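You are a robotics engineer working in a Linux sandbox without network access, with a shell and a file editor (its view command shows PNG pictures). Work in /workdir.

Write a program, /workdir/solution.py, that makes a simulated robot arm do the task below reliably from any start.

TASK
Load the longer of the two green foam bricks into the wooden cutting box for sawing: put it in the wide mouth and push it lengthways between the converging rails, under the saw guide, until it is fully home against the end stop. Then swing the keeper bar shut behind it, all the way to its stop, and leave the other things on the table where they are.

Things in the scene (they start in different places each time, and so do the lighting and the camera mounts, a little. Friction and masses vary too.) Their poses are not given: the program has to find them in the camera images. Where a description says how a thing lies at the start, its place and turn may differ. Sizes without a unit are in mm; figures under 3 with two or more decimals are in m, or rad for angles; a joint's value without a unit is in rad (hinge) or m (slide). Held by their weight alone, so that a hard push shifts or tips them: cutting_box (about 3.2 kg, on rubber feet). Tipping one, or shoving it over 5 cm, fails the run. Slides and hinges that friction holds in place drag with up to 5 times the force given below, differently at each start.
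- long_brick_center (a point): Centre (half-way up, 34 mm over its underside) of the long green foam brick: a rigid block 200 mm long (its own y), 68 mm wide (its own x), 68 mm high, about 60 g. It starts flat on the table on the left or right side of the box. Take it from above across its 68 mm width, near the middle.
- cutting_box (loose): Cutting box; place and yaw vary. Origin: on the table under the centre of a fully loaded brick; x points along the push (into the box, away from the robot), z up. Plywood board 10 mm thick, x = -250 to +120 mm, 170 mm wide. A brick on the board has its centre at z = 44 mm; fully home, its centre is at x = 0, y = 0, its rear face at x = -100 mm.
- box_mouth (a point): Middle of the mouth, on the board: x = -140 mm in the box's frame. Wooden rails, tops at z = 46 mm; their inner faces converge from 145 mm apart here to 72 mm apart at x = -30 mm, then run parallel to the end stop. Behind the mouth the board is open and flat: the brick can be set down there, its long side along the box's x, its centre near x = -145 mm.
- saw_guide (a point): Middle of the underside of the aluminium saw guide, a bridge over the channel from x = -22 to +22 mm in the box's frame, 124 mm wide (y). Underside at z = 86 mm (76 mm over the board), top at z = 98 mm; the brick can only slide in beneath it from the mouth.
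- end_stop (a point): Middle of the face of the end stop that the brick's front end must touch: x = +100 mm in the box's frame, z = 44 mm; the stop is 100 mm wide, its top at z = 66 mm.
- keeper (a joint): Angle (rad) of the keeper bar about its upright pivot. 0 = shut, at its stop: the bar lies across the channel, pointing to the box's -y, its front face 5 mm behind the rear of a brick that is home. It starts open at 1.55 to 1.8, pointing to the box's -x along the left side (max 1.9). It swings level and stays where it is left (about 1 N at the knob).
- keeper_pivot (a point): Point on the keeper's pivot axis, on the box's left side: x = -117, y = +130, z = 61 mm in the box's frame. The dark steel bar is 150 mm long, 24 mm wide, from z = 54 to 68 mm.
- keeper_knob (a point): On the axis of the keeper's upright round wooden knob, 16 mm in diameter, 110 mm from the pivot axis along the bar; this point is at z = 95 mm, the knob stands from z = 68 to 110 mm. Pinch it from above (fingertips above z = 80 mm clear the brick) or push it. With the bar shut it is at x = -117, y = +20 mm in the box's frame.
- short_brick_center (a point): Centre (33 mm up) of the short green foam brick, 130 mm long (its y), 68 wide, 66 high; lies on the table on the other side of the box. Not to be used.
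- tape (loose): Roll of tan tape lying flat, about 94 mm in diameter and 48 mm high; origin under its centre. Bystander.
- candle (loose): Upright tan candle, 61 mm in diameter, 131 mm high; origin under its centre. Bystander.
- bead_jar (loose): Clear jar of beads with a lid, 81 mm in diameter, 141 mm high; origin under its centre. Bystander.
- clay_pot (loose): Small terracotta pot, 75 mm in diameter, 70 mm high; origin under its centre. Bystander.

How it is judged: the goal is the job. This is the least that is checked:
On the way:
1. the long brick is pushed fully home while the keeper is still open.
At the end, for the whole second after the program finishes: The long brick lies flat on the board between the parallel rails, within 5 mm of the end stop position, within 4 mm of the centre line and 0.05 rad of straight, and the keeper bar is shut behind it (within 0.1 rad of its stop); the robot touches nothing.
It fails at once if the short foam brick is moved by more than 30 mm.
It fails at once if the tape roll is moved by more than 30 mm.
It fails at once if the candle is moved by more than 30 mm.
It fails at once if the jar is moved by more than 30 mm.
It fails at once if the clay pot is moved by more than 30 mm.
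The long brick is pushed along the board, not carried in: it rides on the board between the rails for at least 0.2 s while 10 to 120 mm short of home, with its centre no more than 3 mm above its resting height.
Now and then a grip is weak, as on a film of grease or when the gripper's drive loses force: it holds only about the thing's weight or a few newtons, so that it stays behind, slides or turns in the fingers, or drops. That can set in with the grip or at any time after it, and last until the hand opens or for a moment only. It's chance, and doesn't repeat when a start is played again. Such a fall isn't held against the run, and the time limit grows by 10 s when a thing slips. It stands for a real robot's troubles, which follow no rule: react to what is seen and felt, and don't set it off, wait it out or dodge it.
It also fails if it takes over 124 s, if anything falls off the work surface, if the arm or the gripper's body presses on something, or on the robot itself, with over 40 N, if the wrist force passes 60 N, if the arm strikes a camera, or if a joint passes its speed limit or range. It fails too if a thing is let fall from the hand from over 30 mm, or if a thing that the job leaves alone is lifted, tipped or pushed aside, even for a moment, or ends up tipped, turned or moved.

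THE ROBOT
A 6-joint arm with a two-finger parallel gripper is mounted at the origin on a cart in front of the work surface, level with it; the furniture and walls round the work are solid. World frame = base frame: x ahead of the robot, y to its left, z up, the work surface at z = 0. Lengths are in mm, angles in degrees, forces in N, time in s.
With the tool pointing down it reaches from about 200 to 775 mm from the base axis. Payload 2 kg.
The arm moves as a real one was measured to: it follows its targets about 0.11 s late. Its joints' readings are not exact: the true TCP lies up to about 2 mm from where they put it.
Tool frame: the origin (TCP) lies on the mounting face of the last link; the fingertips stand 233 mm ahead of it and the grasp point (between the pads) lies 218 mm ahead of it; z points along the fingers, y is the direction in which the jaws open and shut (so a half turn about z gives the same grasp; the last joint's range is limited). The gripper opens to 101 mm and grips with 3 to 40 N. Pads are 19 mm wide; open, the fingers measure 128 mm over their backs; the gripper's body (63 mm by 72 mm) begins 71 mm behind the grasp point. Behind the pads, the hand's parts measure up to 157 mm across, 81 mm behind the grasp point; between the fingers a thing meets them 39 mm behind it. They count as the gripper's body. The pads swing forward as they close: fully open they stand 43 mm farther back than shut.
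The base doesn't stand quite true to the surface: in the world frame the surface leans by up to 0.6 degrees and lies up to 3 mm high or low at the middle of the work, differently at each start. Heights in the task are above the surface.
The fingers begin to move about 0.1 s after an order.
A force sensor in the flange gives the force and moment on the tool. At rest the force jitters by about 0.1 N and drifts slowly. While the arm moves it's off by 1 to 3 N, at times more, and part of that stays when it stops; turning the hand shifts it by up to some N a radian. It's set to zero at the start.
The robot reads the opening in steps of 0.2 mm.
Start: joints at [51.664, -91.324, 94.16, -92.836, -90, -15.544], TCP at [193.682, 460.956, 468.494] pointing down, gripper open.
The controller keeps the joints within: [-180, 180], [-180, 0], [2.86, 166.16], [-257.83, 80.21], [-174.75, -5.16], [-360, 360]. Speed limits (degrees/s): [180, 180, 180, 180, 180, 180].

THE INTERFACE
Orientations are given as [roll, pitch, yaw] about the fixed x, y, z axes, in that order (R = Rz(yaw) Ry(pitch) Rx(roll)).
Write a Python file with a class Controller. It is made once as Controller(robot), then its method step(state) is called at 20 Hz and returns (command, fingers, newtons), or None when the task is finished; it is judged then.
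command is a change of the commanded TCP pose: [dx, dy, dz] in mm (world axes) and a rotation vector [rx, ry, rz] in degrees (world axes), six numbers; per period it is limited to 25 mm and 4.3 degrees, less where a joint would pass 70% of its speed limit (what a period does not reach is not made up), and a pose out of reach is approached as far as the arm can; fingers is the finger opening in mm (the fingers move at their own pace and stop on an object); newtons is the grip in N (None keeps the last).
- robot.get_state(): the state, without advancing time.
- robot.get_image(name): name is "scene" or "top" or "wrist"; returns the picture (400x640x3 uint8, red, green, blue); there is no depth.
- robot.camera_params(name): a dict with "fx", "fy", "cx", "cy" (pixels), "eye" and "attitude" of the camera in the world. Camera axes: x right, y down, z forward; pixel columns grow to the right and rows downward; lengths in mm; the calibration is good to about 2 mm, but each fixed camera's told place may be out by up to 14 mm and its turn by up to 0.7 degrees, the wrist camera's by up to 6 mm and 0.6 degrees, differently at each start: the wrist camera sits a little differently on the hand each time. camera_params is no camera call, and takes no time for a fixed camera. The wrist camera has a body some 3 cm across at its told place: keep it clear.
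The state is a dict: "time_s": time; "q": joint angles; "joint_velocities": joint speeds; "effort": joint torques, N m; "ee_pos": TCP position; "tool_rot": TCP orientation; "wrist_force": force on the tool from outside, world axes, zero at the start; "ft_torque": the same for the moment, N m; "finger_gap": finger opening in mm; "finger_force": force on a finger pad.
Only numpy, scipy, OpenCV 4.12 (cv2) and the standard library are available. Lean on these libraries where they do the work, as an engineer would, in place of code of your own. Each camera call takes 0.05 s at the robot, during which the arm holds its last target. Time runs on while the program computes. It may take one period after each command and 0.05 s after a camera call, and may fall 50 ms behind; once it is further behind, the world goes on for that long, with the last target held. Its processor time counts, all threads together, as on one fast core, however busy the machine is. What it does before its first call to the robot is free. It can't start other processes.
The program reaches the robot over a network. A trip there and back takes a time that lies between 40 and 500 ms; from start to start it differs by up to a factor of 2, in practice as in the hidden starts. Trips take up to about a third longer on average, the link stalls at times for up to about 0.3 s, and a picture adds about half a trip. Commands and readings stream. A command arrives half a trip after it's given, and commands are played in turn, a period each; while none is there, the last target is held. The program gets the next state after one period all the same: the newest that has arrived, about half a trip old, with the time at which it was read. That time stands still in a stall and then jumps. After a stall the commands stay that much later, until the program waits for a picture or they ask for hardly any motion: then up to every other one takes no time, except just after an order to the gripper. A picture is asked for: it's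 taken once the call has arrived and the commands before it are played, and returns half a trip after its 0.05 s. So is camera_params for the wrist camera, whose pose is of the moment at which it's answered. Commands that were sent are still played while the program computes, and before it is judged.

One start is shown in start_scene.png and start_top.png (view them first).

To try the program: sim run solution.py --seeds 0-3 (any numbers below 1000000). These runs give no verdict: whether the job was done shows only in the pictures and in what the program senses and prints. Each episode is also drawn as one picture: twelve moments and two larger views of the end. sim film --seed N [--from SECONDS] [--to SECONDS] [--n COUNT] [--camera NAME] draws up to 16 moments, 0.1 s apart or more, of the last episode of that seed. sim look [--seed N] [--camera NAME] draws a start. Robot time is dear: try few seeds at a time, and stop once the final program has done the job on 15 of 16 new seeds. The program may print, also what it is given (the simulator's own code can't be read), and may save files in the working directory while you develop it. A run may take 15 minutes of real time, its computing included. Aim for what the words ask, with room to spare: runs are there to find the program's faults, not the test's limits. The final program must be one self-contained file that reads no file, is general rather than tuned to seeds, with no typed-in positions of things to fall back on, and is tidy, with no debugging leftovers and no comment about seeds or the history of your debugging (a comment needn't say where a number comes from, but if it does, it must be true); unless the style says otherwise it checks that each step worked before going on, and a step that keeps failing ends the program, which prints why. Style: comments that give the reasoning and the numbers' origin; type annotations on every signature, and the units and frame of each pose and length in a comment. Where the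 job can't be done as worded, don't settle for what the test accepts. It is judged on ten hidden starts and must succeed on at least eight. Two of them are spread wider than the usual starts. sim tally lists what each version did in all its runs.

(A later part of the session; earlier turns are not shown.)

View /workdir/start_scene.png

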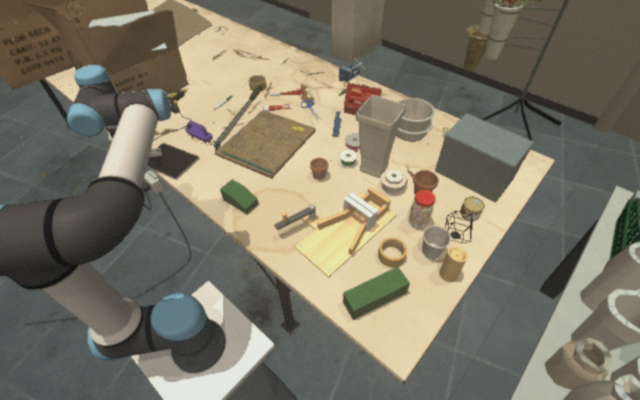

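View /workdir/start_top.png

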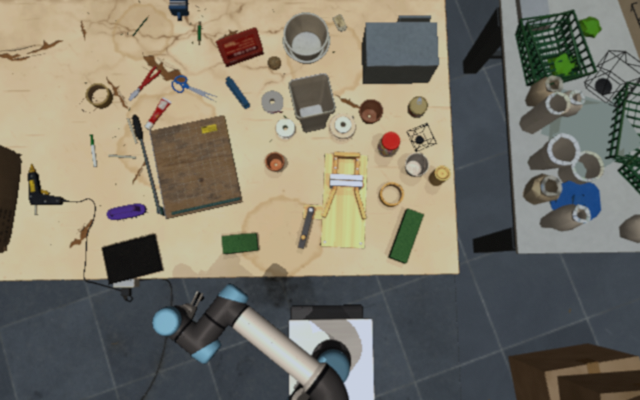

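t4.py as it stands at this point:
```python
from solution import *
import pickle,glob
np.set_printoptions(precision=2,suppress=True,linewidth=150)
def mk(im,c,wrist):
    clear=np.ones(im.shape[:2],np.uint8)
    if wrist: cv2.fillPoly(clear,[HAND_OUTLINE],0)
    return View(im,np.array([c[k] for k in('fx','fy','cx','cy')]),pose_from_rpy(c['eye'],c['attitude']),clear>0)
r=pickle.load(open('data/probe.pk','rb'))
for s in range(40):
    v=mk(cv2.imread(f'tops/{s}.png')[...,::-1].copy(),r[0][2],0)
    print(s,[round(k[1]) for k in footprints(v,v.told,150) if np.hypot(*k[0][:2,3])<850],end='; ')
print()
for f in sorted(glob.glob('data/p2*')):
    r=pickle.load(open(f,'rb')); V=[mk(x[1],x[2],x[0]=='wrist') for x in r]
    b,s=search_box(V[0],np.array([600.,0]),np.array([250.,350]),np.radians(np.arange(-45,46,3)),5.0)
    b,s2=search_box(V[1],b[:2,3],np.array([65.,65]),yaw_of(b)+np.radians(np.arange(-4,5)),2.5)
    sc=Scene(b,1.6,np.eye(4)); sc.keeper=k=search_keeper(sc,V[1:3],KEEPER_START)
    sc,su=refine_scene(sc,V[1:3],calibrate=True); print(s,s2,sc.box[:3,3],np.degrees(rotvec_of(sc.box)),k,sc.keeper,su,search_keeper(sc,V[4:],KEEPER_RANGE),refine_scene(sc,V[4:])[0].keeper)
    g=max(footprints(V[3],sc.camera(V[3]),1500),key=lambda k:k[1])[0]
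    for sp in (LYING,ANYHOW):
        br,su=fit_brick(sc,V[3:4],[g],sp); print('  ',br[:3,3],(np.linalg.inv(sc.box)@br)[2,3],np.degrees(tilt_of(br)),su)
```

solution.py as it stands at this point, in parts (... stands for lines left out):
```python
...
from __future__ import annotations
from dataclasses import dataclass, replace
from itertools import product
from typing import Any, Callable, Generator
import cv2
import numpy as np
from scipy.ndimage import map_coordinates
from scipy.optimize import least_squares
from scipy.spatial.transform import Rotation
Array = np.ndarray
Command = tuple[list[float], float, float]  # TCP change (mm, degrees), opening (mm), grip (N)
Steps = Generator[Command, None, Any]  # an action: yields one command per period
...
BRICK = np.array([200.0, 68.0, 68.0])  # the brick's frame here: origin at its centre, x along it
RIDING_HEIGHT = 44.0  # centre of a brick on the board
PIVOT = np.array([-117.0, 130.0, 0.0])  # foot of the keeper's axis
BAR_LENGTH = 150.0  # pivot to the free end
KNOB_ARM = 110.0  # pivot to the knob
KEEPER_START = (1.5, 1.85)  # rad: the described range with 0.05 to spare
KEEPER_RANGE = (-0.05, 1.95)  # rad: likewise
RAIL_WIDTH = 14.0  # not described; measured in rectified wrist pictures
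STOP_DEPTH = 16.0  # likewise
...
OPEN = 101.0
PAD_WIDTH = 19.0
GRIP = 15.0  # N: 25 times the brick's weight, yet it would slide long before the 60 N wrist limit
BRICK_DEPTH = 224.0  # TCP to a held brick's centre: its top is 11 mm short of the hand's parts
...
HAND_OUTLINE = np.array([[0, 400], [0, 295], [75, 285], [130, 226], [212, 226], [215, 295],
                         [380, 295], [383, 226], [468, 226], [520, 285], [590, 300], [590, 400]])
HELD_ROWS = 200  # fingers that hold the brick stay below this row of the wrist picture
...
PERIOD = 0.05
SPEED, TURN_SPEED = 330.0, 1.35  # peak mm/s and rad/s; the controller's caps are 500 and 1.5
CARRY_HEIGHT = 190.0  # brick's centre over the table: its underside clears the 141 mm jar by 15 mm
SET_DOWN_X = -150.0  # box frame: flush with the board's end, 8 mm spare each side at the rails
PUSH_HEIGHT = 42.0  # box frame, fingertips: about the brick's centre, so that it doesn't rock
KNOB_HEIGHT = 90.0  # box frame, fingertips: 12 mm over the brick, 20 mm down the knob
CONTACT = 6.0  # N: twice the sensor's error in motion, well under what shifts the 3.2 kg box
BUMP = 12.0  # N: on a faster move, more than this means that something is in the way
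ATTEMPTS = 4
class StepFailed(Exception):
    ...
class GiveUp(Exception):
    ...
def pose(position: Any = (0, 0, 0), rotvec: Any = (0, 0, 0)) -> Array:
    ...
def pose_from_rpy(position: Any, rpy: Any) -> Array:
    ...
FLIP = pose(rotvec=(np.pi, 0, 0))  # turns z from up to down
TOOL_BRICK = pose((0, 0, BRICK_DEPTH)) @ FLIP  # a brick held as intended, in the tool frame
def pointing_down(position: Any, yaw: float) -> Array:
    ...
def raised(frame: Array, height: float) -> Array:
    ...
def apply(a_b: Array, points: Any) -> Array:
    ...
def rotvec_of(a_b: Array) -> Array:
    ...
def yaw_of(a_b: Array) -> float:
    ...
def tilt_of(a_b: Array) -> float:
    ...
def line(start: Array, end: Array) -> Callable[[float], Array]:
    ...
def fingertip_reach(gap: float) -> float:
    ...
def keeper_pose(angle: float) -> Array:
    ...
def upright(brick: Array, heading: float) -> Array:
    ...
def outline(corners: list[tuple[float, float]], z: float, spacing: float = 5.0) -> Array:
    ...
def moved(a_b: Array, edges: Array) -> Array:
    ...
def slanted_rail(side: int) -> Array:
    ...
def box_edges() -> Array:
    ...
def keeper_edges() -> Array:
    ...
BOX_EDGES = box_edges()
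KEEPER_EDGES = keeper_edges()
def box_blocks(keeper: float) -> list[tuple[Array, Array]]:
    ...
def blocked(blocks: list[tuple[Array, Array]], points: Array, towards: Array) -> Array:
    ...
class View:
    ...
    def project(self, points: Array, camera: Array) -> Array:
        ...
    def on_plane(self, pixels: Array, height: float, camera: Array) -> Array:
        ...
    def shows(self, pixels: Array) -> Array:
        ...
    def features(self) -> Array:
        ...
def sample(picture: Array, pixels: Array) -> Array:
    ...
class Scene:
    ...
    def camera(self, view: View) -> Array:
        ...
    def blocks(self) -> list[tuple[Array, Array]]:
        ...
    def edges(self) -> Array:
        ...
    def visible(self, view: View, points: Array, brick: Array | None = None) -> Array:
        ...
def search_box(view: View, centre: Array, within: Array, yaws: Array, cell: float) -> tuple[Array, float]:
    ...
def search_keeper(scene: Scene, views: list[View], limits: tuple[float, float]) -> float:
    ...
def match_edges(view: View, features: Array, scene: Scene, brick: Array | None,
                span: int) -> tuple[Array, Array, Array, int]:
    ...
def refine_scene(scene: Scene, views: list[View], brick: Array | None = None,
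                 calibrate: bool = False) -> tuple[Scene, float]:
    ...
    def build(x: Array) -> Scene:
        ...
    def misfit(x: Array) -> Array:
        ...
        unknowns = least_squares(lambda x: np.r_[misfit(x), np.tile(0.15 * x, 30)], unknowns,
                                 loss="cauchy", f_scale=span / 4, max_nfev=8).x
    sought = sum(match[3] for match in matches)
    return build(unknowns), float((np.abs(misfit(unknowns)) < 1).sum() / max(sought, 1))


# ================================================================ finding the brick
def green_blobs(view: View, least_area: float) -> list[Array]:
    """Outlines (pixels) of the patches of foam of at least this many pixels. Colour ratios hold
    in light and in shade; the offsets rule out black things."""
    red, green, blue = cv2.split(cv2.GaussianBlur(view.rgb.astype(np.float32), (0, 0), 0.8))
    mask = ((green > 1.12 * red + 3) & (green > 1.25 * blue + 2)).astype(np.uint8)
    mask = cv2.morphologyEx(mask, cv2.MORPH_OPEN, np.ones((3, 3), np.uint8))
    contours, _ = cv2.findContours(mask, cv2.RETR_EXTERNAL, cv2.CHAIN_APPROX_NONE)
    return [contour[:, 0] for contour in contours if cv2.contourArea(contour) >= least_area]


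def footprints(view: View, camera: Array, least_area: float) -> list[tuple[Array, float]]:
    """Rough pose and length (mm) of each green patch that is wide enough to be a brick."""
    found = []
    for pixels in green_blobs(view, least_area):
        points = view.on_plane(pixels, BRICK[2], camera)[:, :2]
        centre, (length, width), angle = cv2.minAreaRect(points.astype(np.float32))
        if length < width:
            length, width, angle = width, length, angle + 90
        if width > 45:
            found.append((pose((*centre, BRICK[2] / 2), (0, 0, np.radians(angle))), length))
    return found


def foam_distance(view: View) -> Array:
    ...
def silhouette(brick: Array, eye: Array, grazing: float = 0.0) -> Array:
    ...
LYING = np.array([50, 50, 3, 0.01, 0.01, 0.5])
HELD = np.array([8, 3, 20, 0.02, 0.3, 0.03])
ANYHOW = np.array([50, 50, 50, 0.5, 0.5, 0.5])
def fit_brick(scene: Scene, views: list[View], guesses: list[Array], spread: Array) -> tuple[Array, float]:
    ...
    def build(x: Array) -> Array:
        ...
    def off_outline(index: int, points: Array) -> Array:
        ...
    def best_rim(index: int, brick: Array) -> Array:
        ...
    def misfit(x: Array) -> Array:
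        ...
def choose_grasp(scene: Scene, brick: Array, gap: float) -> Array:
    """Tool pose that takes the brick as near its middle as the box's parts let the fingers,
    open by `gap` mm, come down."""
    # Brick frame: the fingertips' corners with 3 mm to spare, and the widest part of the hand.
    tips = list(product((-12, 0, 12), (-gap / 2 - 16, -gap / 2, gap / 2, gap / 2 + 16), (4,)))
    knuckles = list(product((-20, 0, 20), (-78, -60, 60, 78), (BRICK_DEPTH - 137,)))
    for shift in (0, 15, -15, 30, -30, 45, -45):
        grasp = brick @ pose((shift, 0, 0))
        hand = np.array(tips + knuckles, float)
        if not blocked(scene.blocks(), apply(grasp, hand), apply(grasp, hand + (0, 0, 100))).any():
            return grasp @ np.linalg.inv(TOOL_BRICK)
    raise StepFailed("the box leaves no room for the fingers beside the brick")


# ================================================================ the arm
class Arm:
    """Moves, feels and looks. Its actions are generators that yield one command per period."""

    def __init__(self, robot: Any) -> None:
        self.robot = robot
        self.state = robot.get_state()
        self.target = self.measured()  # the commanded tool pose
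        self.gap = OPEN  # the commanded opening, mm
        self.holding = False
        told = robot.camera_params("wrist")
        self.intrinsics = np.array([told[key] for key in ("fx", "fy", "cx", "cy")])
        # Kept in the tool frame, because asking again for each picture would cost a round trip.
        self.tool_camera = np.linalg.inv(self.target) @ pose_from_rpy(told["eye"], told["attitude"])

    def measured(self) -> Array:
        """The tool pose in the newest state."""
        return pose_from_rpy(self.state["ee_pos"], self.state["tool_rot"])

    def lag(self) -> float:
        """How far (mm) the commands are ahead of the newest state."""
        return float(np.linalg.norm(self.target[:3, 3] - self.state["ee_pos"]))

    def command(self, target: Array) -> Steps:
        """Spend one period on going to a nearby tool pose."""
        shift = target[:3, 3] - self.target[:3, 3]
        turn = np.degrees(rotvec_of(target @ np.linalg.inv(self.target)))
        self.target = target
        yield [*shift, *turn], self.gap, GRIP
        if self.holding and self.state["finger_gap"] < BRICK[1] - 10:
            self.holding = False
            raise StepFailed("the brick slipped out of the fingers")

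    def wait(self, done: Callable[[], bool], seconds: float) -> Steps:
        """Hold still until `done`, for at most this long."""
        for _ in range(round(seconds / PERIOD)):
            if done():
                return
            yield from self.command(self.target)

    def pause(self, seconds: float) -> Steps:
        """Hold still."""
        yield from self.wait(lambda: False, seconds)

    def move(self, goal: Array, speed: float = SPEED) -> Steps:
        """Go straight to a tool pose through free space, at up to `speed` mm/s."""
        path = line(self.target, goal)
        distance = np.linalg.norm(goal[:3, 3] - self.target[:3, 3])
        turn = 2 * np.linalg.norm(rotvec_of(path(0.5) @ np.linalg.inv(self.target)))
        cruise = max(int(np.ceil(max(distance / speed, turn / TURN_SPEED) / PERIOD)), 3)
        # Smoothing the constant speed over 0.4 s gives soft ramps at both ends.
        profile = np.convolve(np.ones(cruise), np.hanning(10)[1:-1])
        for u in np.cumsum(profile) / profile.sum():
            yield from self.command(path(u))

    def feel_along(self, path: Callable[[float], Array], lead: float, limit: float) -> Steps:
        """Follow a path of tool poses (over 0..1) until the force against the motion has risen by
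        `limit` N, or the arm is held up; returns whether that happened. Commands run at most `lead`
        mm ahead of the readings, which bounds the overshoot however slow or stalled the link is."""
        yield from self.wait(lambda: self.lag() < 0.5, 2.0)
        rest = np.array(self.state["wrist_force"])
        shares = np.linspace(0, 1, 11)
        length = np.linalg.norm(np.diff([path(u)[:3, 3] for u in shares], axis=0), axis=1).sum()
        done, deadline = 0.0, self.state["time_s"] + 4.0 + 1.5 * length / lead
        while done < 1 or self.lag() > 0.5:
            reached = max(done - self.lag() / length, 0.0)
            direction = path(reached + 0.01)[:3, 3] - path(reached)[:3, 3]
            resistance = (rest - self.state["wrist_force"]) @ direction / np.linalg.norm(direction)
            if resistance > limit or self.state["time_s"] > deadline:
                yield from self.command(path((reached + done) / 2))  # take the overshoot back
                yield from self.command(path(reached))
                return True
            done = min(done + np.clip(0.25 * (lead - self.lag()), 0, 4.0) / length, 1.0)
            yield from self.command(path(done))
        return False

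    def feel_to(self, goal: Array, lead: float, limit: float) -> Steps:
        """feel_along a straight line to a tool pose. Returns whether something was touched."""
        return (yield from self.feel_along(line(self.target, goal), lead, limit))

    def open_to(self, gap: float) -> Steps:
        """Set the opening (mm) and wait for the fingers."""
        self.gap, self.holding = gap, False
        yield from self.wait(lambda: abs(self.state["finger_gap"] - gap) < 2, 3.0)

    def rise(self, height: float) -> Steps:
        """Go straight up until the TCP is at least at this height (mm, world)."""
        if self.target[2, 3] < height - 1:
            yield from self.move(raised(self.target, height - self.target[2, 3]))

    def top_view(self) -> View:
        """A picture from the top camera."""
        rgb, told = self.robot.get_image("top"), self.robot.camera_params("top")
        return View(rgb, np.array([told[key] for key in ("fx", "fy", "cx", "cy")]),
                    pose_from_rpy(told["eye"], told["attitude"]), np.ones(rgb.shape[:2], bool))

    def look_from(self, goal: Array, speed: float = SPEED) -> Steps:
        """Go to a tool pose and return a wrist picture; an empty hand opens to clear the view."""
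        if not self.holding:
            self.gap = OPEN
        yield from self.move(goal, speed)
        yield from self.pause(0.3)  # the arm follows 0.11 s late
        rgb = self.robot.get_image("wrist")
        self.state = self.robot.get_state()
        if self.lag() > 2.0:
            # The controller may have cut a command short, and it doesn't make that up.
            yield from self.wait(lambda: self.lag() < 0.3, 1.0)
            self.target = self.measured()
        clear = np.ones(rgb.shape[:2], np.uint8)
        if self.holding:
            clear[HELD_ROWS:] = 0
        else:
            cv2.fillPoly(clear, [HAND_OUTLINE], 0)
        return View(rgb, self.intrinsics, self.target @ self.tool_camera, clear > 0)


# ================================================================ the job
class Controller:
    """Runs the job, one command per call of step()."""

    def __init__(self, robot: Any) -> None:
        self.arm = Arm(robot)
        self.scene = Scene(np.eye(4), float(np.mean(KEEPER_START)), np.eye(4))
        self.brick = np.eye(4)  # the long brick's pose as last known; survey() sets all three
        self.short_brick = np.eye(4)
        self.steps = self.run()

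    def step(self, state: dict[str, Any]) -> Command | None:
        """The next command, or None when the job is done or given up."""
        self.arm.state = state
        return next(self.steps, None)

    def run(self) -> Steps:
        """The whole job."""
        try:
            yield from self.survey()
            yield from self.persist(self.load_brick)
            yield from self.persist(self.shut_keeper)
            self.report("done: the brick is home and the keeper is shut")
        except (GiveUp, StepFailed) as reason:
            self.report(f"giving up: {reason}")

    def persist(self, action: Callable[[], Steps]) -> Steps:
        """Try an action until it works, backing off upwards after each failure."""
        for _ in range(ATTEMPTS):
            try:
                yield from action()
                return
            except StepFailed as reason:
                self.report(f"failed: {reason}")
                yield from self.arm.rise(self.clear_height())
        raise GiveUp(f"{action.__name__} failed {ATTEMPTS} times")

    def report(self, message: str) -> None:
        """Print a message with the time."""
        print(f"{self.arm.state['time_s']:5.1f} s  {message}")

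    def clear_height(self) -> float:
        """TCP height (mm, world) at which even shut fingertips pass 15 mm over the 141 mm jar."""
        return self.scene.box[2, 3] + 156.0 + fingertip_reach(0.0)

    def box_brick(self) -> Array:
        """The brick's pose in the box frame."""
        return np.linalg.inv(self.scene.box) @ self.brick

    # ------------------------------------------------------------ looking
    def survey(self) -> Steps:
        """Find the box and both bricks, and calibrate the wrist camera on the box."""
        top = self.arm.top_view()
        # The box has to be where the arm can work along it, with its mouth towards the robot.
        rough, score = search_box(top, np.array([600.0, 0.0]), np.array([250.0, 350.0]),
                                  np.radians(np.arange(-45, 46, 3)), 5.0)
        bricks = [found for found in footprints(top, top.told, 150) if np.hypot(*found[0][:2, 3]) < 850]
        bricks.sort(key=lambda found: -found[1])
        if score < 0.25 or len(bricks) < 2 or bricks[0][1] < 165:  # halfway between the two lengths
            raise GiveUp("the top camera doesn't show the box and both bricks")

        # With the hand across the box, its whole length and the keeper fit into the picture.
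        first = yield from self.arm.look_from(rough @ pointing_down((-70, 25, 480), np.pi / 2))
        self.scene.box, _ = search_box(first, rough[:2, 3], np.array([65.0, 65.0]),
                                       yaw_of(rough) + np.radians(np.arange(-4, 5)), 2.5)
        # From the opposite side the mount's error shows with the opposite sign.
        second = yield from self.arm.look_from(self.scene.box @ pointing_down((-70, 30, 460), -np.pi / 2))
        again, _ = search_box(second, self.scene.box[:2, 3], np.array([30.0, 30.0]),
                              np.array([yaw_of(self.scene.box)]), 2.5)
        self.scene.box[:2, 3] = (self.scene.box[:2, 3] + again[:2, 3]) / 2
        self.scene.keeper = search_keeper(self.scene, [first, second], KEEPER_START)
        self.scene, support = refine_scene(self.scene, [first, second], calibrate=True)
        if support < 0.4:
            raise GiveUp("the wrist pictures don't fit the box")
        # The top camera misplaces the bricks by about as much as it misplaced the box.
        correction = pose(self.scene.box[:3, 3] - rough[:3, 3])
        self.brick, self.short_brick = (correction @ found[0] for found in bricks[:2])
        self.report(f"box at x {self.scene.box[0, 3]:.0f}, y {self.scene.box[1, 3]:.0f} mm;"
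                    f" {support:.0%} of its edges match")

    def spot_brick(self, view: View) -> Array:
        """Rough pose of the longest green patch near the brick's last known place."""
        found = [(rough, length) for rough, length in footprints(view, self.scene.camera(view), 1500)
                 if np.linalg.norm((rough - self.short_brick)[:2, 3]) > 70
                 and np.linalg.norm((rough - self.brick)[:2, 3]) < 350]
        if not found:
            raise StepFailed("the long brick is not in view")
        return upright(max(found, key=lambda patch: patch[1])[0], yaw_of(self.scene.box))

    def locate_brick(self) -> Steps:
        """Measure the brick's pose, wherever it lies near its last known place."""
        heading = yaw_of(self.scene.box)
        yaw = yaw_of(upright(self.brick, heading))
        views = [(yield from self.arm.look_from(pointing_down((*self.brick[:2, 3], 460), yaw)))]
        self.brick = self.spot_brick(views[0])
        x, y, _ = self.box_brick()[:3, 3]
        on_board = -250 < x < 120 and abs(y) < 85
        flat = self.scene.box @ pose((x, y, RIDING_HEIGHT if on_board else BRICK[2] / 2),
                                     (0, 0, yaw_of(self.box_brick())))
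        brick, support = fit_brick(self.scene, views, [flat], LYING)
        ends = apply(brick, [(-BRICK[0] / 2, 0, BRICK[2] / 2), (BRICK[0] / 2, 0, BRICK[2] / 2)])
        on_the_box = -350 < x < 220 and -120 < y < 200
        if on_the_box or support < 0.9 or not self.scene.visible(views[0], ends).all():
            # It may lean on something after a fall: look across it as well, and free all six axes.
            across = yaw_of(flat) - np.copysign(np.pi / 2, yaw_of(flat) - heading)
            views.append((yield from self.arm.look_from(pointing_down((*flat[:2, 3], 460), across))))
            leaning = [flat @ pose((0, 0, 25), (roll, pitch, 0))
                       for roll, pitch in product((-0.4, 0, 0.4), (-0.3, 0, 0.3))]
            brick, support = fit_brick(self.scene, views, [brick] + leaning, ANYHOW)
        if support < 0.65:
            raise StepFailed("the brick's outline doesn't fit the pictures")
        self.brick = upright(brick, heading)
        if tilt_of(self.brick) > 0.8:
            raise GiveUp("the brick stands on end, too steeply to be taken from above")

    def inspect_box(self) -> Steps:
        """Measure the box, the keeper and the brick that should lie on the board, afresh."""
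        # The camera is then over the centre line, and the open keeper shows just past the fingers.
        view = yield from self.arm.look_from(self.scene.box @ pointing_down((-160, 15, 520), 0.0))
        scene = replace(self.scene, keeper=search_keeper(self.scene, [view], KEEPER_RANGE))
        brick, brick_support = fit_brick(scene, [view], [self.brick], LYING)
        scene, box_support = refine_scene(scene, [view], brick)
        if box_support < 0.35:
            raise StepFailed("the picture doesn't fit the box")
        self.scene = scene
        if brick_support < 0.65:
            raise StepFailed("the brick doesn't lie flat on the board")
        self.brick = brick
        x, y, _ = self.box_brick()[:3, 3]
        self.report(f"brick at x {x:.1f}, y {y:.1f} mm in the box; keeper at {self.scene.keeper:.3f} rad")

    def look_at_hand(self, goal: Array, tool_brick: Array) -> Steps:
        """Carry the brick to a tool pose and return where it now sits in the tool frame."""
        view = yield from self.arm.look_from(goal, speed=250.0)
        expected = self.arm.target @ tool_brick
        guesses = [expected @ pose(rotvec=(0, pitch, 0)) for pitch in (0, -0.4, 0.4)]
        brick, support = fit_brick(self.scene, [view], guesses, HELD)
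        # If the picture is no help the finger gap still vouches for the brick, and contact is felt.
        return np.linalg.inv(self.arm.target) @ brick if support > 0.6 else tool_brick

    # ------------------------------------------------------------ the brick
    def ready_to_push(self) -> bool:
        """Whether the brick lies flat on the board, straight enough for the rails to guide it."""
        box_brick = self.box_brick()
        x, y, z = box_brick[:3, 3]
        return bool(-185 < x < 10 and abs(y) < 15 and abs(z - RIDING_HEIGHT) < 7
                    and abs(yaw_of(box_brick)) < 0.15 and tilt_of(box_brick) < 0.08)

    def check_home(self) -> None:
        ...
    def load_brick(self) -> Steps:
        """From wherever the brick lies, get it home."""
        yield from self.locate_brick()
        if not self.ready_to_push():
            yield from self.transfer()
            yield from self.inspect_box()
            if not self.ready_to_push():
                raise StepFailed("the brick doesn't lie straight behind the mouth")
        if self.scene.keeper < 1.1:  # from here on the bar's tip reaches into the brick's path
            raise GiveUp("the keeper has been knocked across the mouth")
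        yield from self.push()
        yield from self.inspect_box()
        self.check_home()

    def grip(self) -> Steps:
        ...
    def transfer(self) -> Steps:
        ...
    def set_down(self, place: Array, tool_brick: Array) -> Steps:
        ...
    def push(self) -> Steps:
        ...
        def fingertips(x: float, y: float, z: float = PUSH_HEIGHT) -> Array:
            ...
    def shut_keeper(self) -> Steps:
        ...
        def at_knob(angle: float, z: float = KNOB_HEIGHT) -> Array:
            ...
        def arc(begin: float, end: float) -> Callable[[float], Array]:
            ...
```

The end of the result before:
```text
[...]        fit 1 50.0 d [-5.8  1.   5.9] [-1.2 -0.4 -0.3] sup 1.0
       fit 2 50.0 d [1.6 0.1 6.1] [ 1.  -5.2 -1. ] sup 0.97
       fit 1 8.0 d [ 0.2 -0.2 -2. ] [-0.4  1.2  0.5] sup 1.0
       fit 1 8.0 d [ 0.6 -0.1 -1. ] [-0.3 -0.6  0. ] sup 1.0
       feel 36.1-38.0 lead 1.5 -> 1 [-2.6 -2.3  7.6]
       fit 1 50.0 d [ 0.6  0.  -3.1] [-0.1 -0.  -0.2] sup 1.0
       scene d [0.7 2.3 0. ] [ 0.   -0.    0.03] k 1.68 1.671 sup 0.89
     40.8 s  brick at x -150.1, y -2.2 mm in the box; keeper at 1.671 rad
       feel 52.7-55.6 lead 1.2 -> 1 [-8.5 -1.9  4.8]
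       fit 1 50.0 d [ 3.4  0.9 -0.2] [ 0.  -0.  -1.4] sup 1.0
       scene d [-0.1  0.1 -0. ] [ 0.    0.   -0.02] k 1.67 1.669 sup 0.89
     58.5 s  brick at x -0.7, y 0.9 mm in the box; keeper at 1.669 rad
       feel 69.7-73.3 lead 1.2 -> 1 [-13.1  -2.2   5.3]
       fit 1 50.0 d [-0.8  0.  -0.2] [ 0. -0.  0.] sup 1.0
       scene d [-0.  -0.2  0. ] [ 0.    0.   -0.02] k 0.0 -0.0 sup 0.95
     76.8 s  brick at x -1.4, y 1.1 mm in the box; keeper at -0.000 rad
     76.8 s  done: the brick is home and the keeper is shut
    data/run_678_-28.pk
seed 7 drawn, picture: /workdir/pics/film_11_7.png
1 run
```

```bash
cd /workdir; . ./fn.sh; droprun 8 110; droprun 10 45; droprun 17 40; sim film --seed 8 --from 16 --to 36 --n 12
```

```text
seed 8: ran (76.03 s, 1.62 s of it while the program computed)
  peaks (forces smoothed over 0.04 s; joint_speed as a share of its limit): {'wrist_N': 15.28, 'joint_speed': 0.43}
  printed:
       scene d [-0.4 -0.8 -0.7] [ 0.19  0.01 -0.44] k 1.65 1.664 sup 0.88 [ 2.9 -1.9 -1.5]
      7.6 s  box at x 672, y 34 mm; 88% of its edges match
       fit 1 50.0 d [-0.8  0.  -2.4] [-0.1 -0.   0. ] sup 1.0
       fit 1 8.0 d [-1.  -0.1  1.2] [0.1 0.1 0. ] sup 1.0
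       injected drop 17.8667
     18.6 s  failed: the brick slipped out of the fingers
       fit 1 50.0 d [ 1.7  0.3 -1.4] [-0.8  0.1 -0.3] sup 1.0
       fit 2 50.0 d [ 0.9 -0.   0.3] [-0.8  1.1 -0.2] sup 1.0
       fit 1 8.0 d [-0.2  0.3  1.3] [ 0.1 -1.1 -0.2] sup 1.0
       fit 1 8.0 d [ 0.3 -0.2 -0.9] [-0.  -0.6  0.1] sup 1.0
       feel 34.9-36.6 lead 1.5 -> 1 [-3.5  4.7  6. ]
       fit 1 50.0 d [ 1.2  1.7 -2. ] [0.  0.1 0.2] sup 1.0
       scene d [ 0.7  1.2 -0. ] [-0.   -0.    0.05] k 1.67 1.658 sup 0.87
     39.5 s  brick at x -149.5, y 0.7 mm in the box; keeper at 1.658 rad
       feel 50.4-53.9 lead 1.2 -> 1 [-10.    3.4   5.7]
       fit 1 50.0 d [ 2.4  0.8 -0.4] [ 0.  -0.  -0.4] sup 1.0
       scene d [-0.2 -0.1  0. ] [-0.   -0.    0.02] k 1.66 1.658 sup 0.89
     56.7 s  brick at x -0.3, y 0.9 mm in the box; keeper at 1.658 rad
       feel 67.7-71.0 lead 1.2 -> 1 [-7.9 -2.3  4.7]
       fit 1 50.0 d [-0.3 -0.  -0. ] [ 0.  -0.   0.1] sup 1.0
       scene d [ 0.1 -0.1 -0. ] [-0.   -0.   -0.06] k 0.0 -0.001 sup 0.94
     74.5 s  brick at x -0.7, y 1.0 mm in the box; keeper at -0.001 rad
     74.5 s  done: the brick is home and the keeper is shut
    data/run_672_34.pk
seed 8 drawn, picture: /workdir/pics/film_12_8.png
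1 run
seed 10: ran (80.72 s, 1.49 s of it while the program computed)
  peaks (forces smoothed over 0.04 s; joint_speed as a share of its limit): {'wrist_N': 15.65, 'joint_speed': 0.54}
  printed:
       scene d [ 0.8  0.1 -2. ] [ 0.48  0.33 -0.07] k 1.68 1.723 sup 0.94 [ 2.9 -3.2 -3.7]
      7.6 s  box at x 711, y -33 mm; 94% of its edges match
       fit 1 50.0 d [-0.7  0.2  0.8] [-0.   0.4  0. ] sup 1.0
       fit 1 8.0 d [-0.5  0.2  0.3] [-0.1 -0.6  0. ] sup 1.0
       injected drop 18.4333
       fit 1 8.0 d [ -1.2  16.2 -85.9] [-0.1 49.5  0.4] sup 0.55
     19.8 s  failed: the brick slipped out of the fingers
       fit 1 50.0 d [ 2.4 -0.3 -1.4] [-0.1  0.1  0. ] sup 1.0
       fit 2 50.0 d [ 0.2 -0.7 -0.1] [-1.4 -0.2 -0.1] sup 1.0
       fit 1 8.0 d [-0.6  0.2  1. ] [-0.1  0.3 -1. ] sup 1.0
       fit 1 8.0 d [ 0.3  0.1 -0.9] [ 0.1 -0.5 -0. ] sup 1.0
       feel 37.0-39.0 lead 1.5 -> 1 [-1.1  2.1  6.9]
       fit 1 50.0 d [ 1.7  2.  -1.5] [ 0.1 -0.   0.1] sup 1.0
       scene d [ 0.3  1.9 -0. ] [ 0.   -0.    0.01] k 1.73 1.712 sup 0.85
     42.0 s  brick at x -148.7, y 0.1 mm in the box; keeper at 1.712 rad
       feel 53.3-56.9 lead 1.2 -> 1 [-8.1  1.9  5.4]
       fit 1 50.0 d [3.1 1.9 0.3] [ 0.  -0.  -0.5] sup 1.0
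       scene d [-0.1  0.   0. ] [0.   0.   0.02] k 1.7 1.712 sup 0.87
     59.8 s  brick at x 0.3, y 1.9 mm in the box; keeper at 1.712 rad
       feel 71.7-75.6 lead 1.2 -> 1 [-12.9  -2.8   6.3]
       fit 1 50.0 d [-0.9  0.1 -0.2] [ 0.  -0.   0.2] sup 1.0
       scene d [ 0.  -0.1  0. ] [ 0.  0. -0.] k 0.0 0.001 sup 0.92
     79.2 s  brick at x -0.7, y 2.1 mm in the box; keeper at 0.001 rad
     79.2 s  done: the brick is home and the keeper is shut
    data/run_710_-32.pk
seed 10 drawn, picture: /workdir/pics/film_13_10.png
1 run
seed 17: ran (80.09 s, 1.33 s of it while the program computed)
  peaks (forces smoothed over 0.04 s; joint_speed as a share of its limit): {'wrist_N': 14.57, 'joint_speed': 0.42}
  printed:
       scene d [0.  0.6 1.1] [ 0.62 -0.16  0.26] k 1.78 1.768 sup 0.91 [1.4 2.1 2. ]
      7.5 s  box at x 711, y 16 mm; 91% of its edges match
       fit 1 50.0 d [ 0.4  0.4 -1.4] [ 0.  -0.  -0.1] sup 1.0
       fit 1 8.0 d [0.7 0.1 0.1] [-0.   0.1  0.1] sup 1.0
       injected drop 17.6583
       fit 1 8.0 d [ -11.9   11.  -103. ] [-0.1 34.  -0.3] sup 0.59
     19.0 s  failed: the brick slipped out of the fingers
       fit 1 50.0 d [ 2.2 -0.1 -1.3] [-0.1  0.3 -0.2] sup 1.0
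       fit 2 50.0 d [ 0.1 -0.8 -0.4] [-1.6 -0.1 -0.1] sup 1.0
       fit 1 8.0 d [-0.1  0.5  1.5] [ 0.  -0.  -0.2] sup 1.0
       fit 1 8.0 d [ 0.3 -0.2 -0.8] [ 0.1 -0.5  0.2] sup 1.0
       feel 36.3-38.2 lead 1.5 -> 1 [-0.5  0.7  6.1]
       fit 1 50.0 d [ 0.5  1.6 -2. ] [-0.   0.2  0.3] sup 1.0
       scene d [0.7 1.3 0. ] [-0.    0.    0.03] k 1.76 1.754 sup 0.91
     41.1 s  brick at x -150.2, y 0.3 mm in the box; keeper at 1.754 rad
       feel 52.8-56.4 lead 1.2 -> 1 [-6.  -0.6  6.2]
       fit 1 50.0 d [ 2.3  1.2 -1.6] [ 0.  -0.1 -0.3] sup 1.0
       scene d [-0.1 -0.   0. ] [-0.   -0.   -0.01] k 1.75 1.754 sup 0.92
     59.3 s  brick at x -0.8, y 1.3 mm in the box; keeper at 1.754 rad
       feel 71.6-75.0 lead 1.2 -> 1 [-10.9   0.8   5.9]
       fit 1 50.0 d [-0.1 -0.2 -0.8] [-0.  -0.1 -0. ] sup 1.0
       scene d [ 0.  -0.1 -0. ] [-0.    0.   -0.01] k 0.0 0.004 sup 0.95
     78.6 s  brick at x -0.8, y 1.2 mm in the box; keeper at 0.004 rad
     78.6 s  done: the brick is home and the keeper is shut
    data/run_711_15.pk
seed 17 drawn, picture: /workdir/pics/film_14_17.png
1 run
picture: /workdir/pics/part_0_8.png
```

```bash
cd /workdir; python3 - <<'E'
import pickle,cv2,numpy as np
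rows=[]
for f in ('670_0','678_-28','672_34','710_-32','711_15'):
    L=pickle.load(open(f'data/run_{f}.pk','rb'))
    rows.append(np.hstack([cv2.resize(v[1][...,::-1],None,fx=.6,fy=.6) for v in L['views'][3:8]]))
cv2.imwrite('m.png',np.vstack(rows))
E
```

View /workdir/m.png

View /workdir/pics/part_0_8.png

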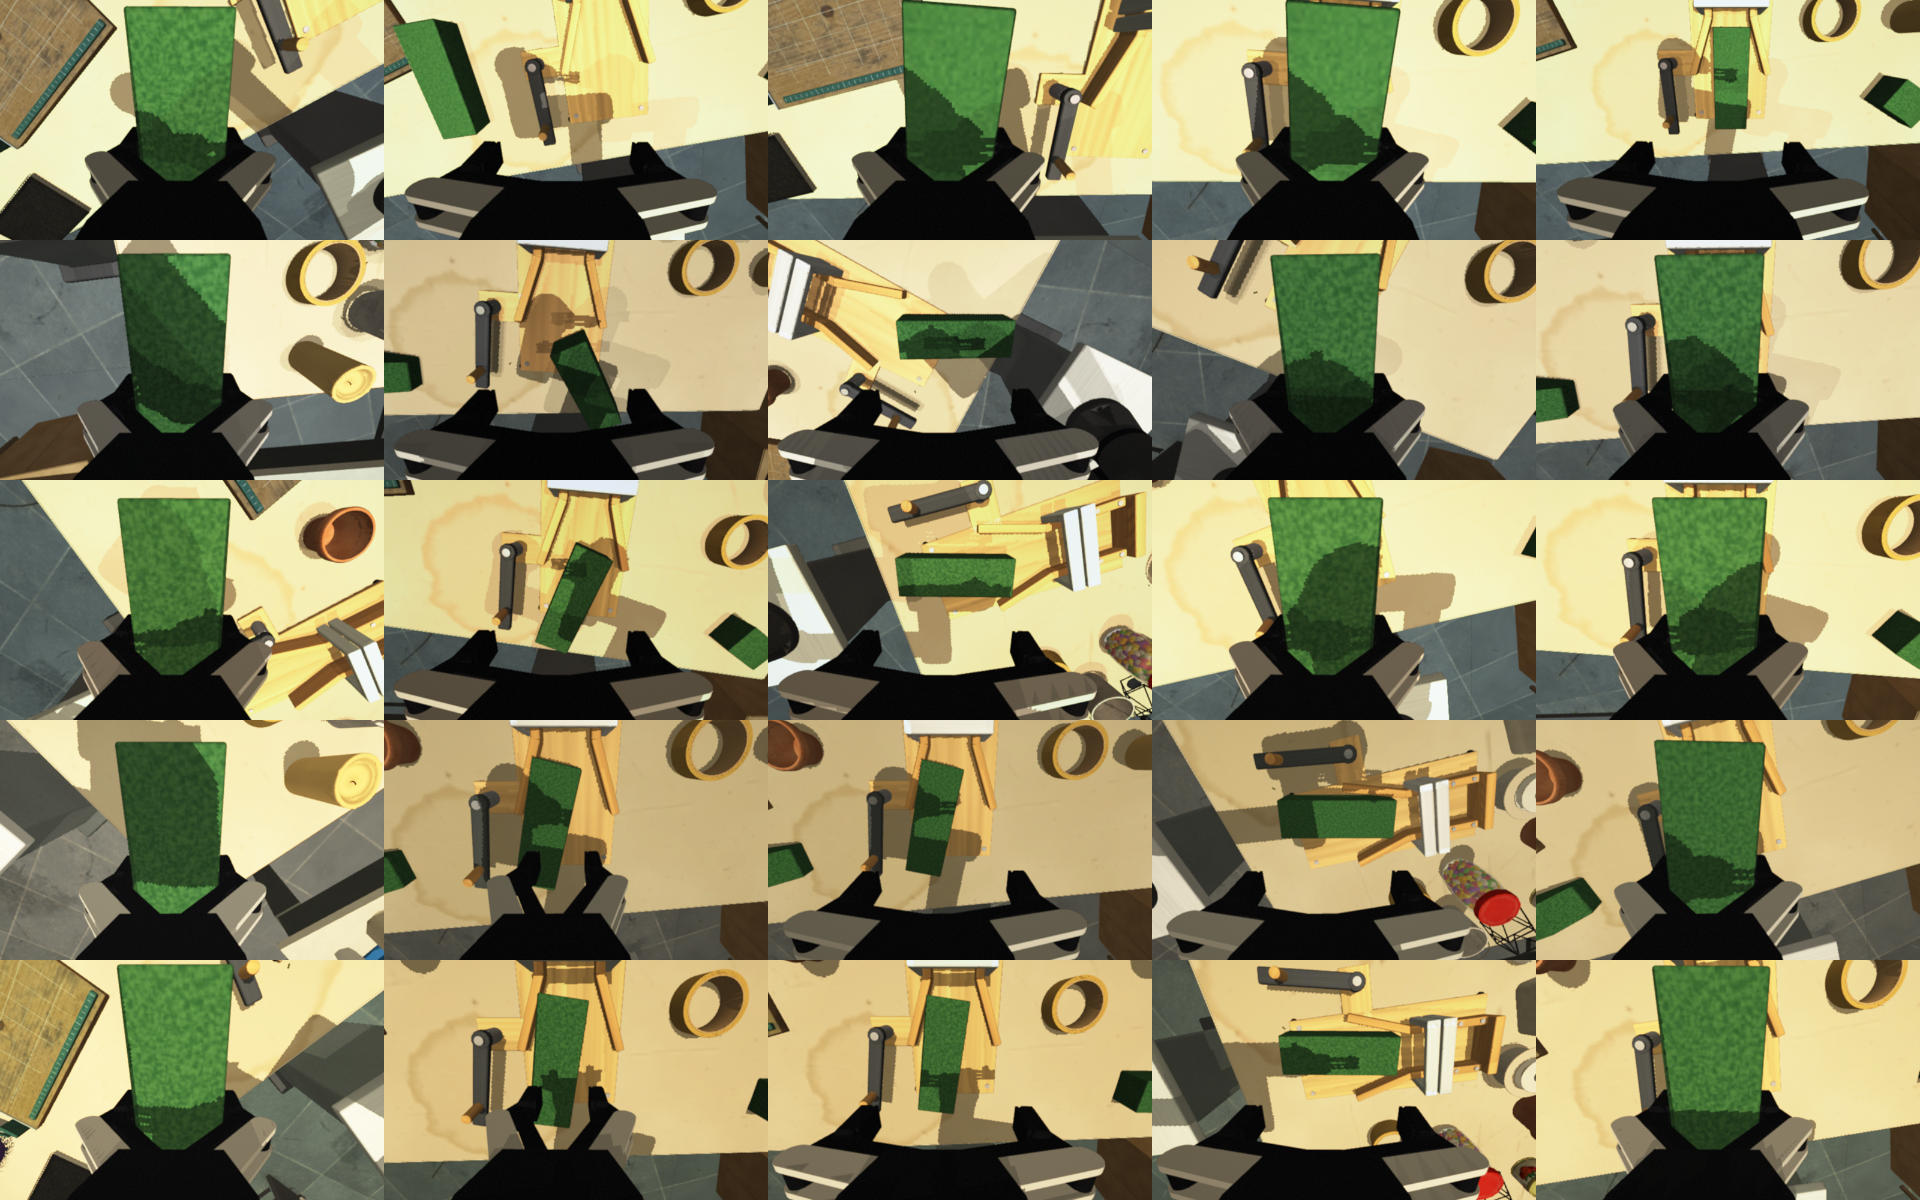

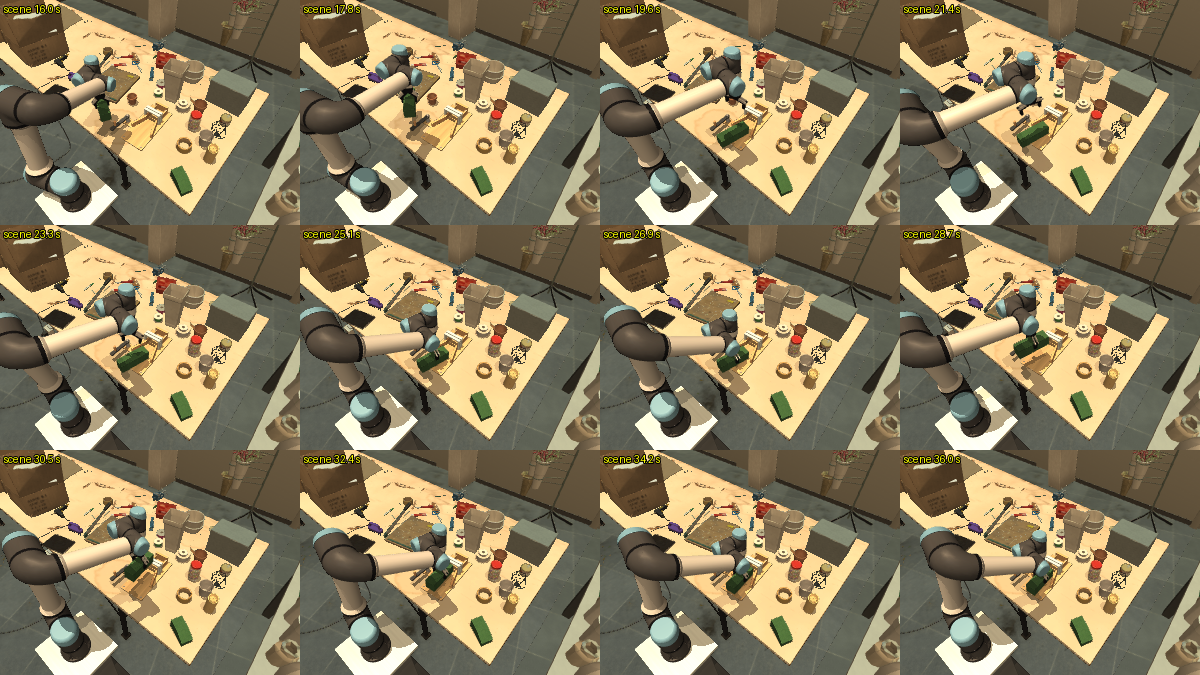

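```bash
cd /workdir; python3 - <<'E'
s=open('solution.py').read()
def rep(a,b):
    global s
    assert s.count(a)==1,a
    s=s.replace(a,b)
rep('''def green_blobs(view: View, least_area: float) -> list[Array]:
    """Outlines (pixels) of the patches of foam of at least this many pixels. Colour ratios hold
    in light and in shade; the offsets rule out black things."""''','''def green_blobs(view: View, least_area: float, green_to_red: float = 1.12) -> list[Array]:
    """Outlines (pixels) of the patches of foam of at least this many pixels. Colour ratios hold
    in light and in shade; the offsets rule out black things."""''')
rep("(green > 1.12 * red + 3)","(green > green_to_red * red + 3)")
rep('''    """Rough pose and length (mm) of each green patch that is wide enough to be a brick."""
    found = []
    for pixels in green_blobs(view, least_area):''','''    """Rough pose and length (mm) of each green patch that is wide enough to be a brick, the
    longest first. The colour test is lenient, because glare can pale the foam."""
    found = []
    for pixels in green_blobs(view, least_area, green_to_red=1.07):''')
rep('''(0, 0, np.radians(angle))), length))
    return found''','''(0, 0, np.radians(angle))), length))
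    return sorted(found, key=lambda patch: -patch[1])''')
rep('''        bricks.sort(key=lambda found: -found[1])
        if score < 0.25 or len(bricks) < 2 or bricks[0][1] < 165:  # halfway between the two lengths
            raise GiveUp("the top camera doesn't show the box and both bricks")''','''        if score < 0.25 or not bricks or bricks[0][1] < 165:  # halfway between the two lengths
            raise GiveUp("the top camera doesn't show the box and the long brick")''')
rep('''        self.brick, self.short_brick = (correction @ found[0] for found in bricks[:2])''','''        self.brick, *self.other_foam = (correction @ found[0] for found in bricks)''')
rep('''        self.scene = Scene(np.eye(4), float(np.mean(KEEPER_START)), np.eye(4))
        self.brick = np.eye(4)  # the long brick's pose as last known; survey() sets all three
        self.short_brick = np.eye(4)
''','''        # survey() measures these three before anything uses them.
        self.scene = Scene(np.eye(4), float(np.mean(KEEPER_START)), np.eye(4))
        self.brick = np.eye(4)  # the long brick's pose as last known
        self.other_foam: list[Array] = []  # rough poses of what else is green: the short brick
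''')
rep('''        found = [(rough, length) for rough, length in footprints(view, self.scene.camera(view), 1500)
                 if np.linalg.norm((rough - self.short_brick)[:2, 3]) > 70
                 and np.linalg.norm((rough - self.brick)[:2, 3]) < 350]
        if not found:
            raise StepFailed("the long brick is not in view")
        return upright(max(found, key=lambda patch: patch[1])[0], yaw_of(self.scene.box))
''','''        for rough, _ in footprints(view, self.scene.camera(view), 1500):
            if (np.linalg.norm((rough - self.brick)[:2, 3]) < 450
                    and all(np.linalg.norm((rough - other)[:2, 3]) > 70 for other in self.other_foam)):
                return upright(rough, yaw_of(self.scene.box))
        raise StepFailed("the long brick is not in view")

    def look_at_brick(self, turn: float = 0.0) -> Steps:
        """A wrist picture from over the brick, the hand turned from its length by `turn` rad."""
        yaw = yaw_of(upright(self.brick, yaw_of(self.scene.box))) + turn
        return (yield from self.arm.look_from(pointing_down((*self.brick[:2, 3], 460), yaw)))
''')
a=s.index('        heading = yaw_of(self.scene.box)\n        yaw ='); b=s.index('        if support < 0.65:\n            raise StepFailed("the brick\'s outline')
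s=s[:a]+'''        heading = yaw_of(self.scene.box)
        for _ in range(2):  # once more if it shows far off to a side, as after a bounce
            view = yield from self.look_at_brick()
            expected, self.brick = self.brick, self.spot_brick(view)
            if np.linalg.norm((self.brick - expected)[:2, 3]) < 50:
                break
        x, y, _ = self.box_brick()[:3, 3]
        on_board = -250 < x < 120 and abs(y) < 85
        flat = self.scene.box @ pose((x, y, RIDING_HEIGHT if on_board else BRICK[2] / 2),
                                     (0, 0, yaw_of(self.box_brick())))
        brick, support = fit_brick(self.scene, [view], [flat], LYING)
        ends = apply(brick, [(-BRICK[0] / 2, 0, BRICK[2] / 2), (BRICK[0] / 2, 0, BRICK[2] / 2)])
        by_the_box = -350 < x < 220 and -150 < y < 200
        if by_the_box or support < 0.9 or not self.scene.visible(view, ends).all():
            # It may lean on something after a fall: look across it as well, and free all six axes.
            across = yield from self.look_at_brick(-np.copysign(np.pi / 2, yaw_of(flat) - heading))
            leaning = [flat @ pose((0, 0, 25), (roll, pitch, 0))
                       for roll, pitch in product((-0.4, 0, 0.4), (-0.3, 0, 0.3))]
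            brick, support = fit_brick(self.scene, [view, across], [brick] + leaning, ANYHOW)
'''+s[b:]
a=s.index('    def ready_to_push'); b=s.index('        if not self.ready_to_push():\n            yield from self.transfer()')
s=s[:a]+'''    def under_guide(self) -> bool:
        """Whether the brick's front end is in the channel, where the guide keeps it from being lifted."""
        x, y, z = self.box_brick()[:3, 3]
        return bool(-120 < x < 10 and abs(y) < 20 and abs(z - RIDING_HEIGHT) < 12)

    def ready_to_push(self) -> bool:
        """Whether the brick is in the channel, or lies flat before it and too straight to wedge."""
        box_brick = self.box_brick()
        x, y, z = box_brick[:3, 3]
        return self.under_guide() or bool(-185 < x < -100 and abs(y) < 9 and abs(z - RIDING_HEIGHT) < 12
                                          and abs(yaw_of(box_brick)) < 0.08 and tilt_of(box_brick) < 0.08)

    def check_home(self) -> None:
        """Fail unless the brick is seen within 3 mm of home (the task allows 5). That far in, the
        rails themselves hold it straight and within 2 mm of the centre line."""
        if not self.under_guide() or abs(self.box_brick()[0, 3]) > 3.0:
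            raise StepFailed("the brick is not home")

    def load_brick(self) -> Steps:
        """From wherever the brick lies, get it home."""
        yield from self.inspect_box() if self.under_guide() else self.locate_brick()
'''+s[b:]
open('solution.py','w').write(s)
E
python3 t4.py
python3 - <<'E'
# lenient colour test on every saved wrist picture
from solution import *
import glob,pickle
for f in sorted(glob.glob('data/run*')):
    L=pickle.load(open(f,'rb')); o=[]
    for t,rgb,K,told,clear,tg in L['views']:
        v=View(rgb,K,told,clear)
        a=sum(cv2.contourArea(c) for c in green_blobs(v,300,1.07)); b=sum(cv2.contourArea(c) for c in green_blobs(v,300))
        o.append(int(a-b))
    print(f,o)
E
```

```text
0 [197, 133]; 1 [197, 131]; 2 [201, 128]; 3 [197, 128]; 4 [194, 136]; 5 [195, 127]; 6 [196, 122]; 7 [201, 132]; 8 [200, 127]; 9 [194, 123]; 10 [193, 125]; 11 [201, 126]; 12 [196, 128]; 13 [201, 127]; 14 [200, 123]; 15 [201, 125]; 16 [195, 129]; 17 [192, 113]; 18 [195, 121]; 19 [192, 121]; 20 [196, 115]; 21 [194, 120]; 22 [192, 123]; 23 [194, 125]; 24 [201, 128]; 25 [194, 128]; 26 [194, 121]; 27 [196, 130]; 28 [199, 132]; 29 [195, 129]; 30 [195, 123]; 31 [200, 130]; 32 [200, 124]; 33 [200, 133]; 34 [197, 120]; 35 [196, 120]; 36 [198, 130]; 37 [198, 128]; 38 [201, 124]; 39 [192, 124]; 
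0.5705085780977788 0.5675900555653854 [658.66 -33.79   0.74] [ 0.14 -0.55  1.3 ] 1.7100000000000002 1.5752019373914339 0.8976293103448276 1.5500000000000003 1.5770219718509302
   [562.02 281.65  33.88] 33.243120126664394 0.5277706453355053 1.0
   [563.8  282.18  34.04] 33.389063079120774 3.955472840530233 1.0
0.5347480906842063 0.5555068491227951 [670.78  -2.19  -2.45] [ 0.25  0.17 -5.99] 1.58 1.605207601519647 0.8659898477157361 1.6000000000000003 1.5855080672932502
   [ 474.85 -447.73   32.96] 36.84638843366145 0.04234431345033356 1.0
   [ 474.69 -447.5    32.71] 36.59635837606235 0.5315678780707884 1.0
0.5155600836883438 0.5033570399267748 [698.88  80.63   2.58] [-0.24 -0.27 -6.01] 1.7300000000000002 1.7279633579575053 0.8832807570977917 1.7100000000000002 1.6596370146061847
   [ 461.2  -302.64   37.02] 33.81373481405646 0.21461127582159897 1.0
   [ 462.2  -303.56   37.51] 34.291841490738975 2.7024258306114395 1.0
data/run_617_-28.pk [0, 44, 115, 192, 132, 109, 108, 130]
data/run_630_26.pk [23, 55, 87, 159, 137, 109, 82, 87]
data/run_658_-33.pk [50, 85, 165, 122, 214, 201, 126, 93]
data/run_670_0.pk [0, 47, 89, 105, 127, 157, 129, 171, 103, 97]
data/run_672_34.pk [26, 30, 77, 120, 92, 101, 210, 188, 89, 102, 72]
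data/run_678_-28.pk [0, 0, 36, 56, 72, 56, 98, 128, 138, 72, 93]
data/run_696_-19.pk [0, 20, 127, 237, 220, 128, 183, 147, 205, 196, 192]
data/run_699_80.pk [0, 49, 91, 88, 177, 177, 162, 151]
data/run_710_-32.pk [24, 0, 86, 75, 100, 98, 50, 154, 94, 114, 62, 66]
data/run_711_15.pk [320, 35, 241, 209, 97, 101, 96, 88, 117, 112, 101, 105]
```

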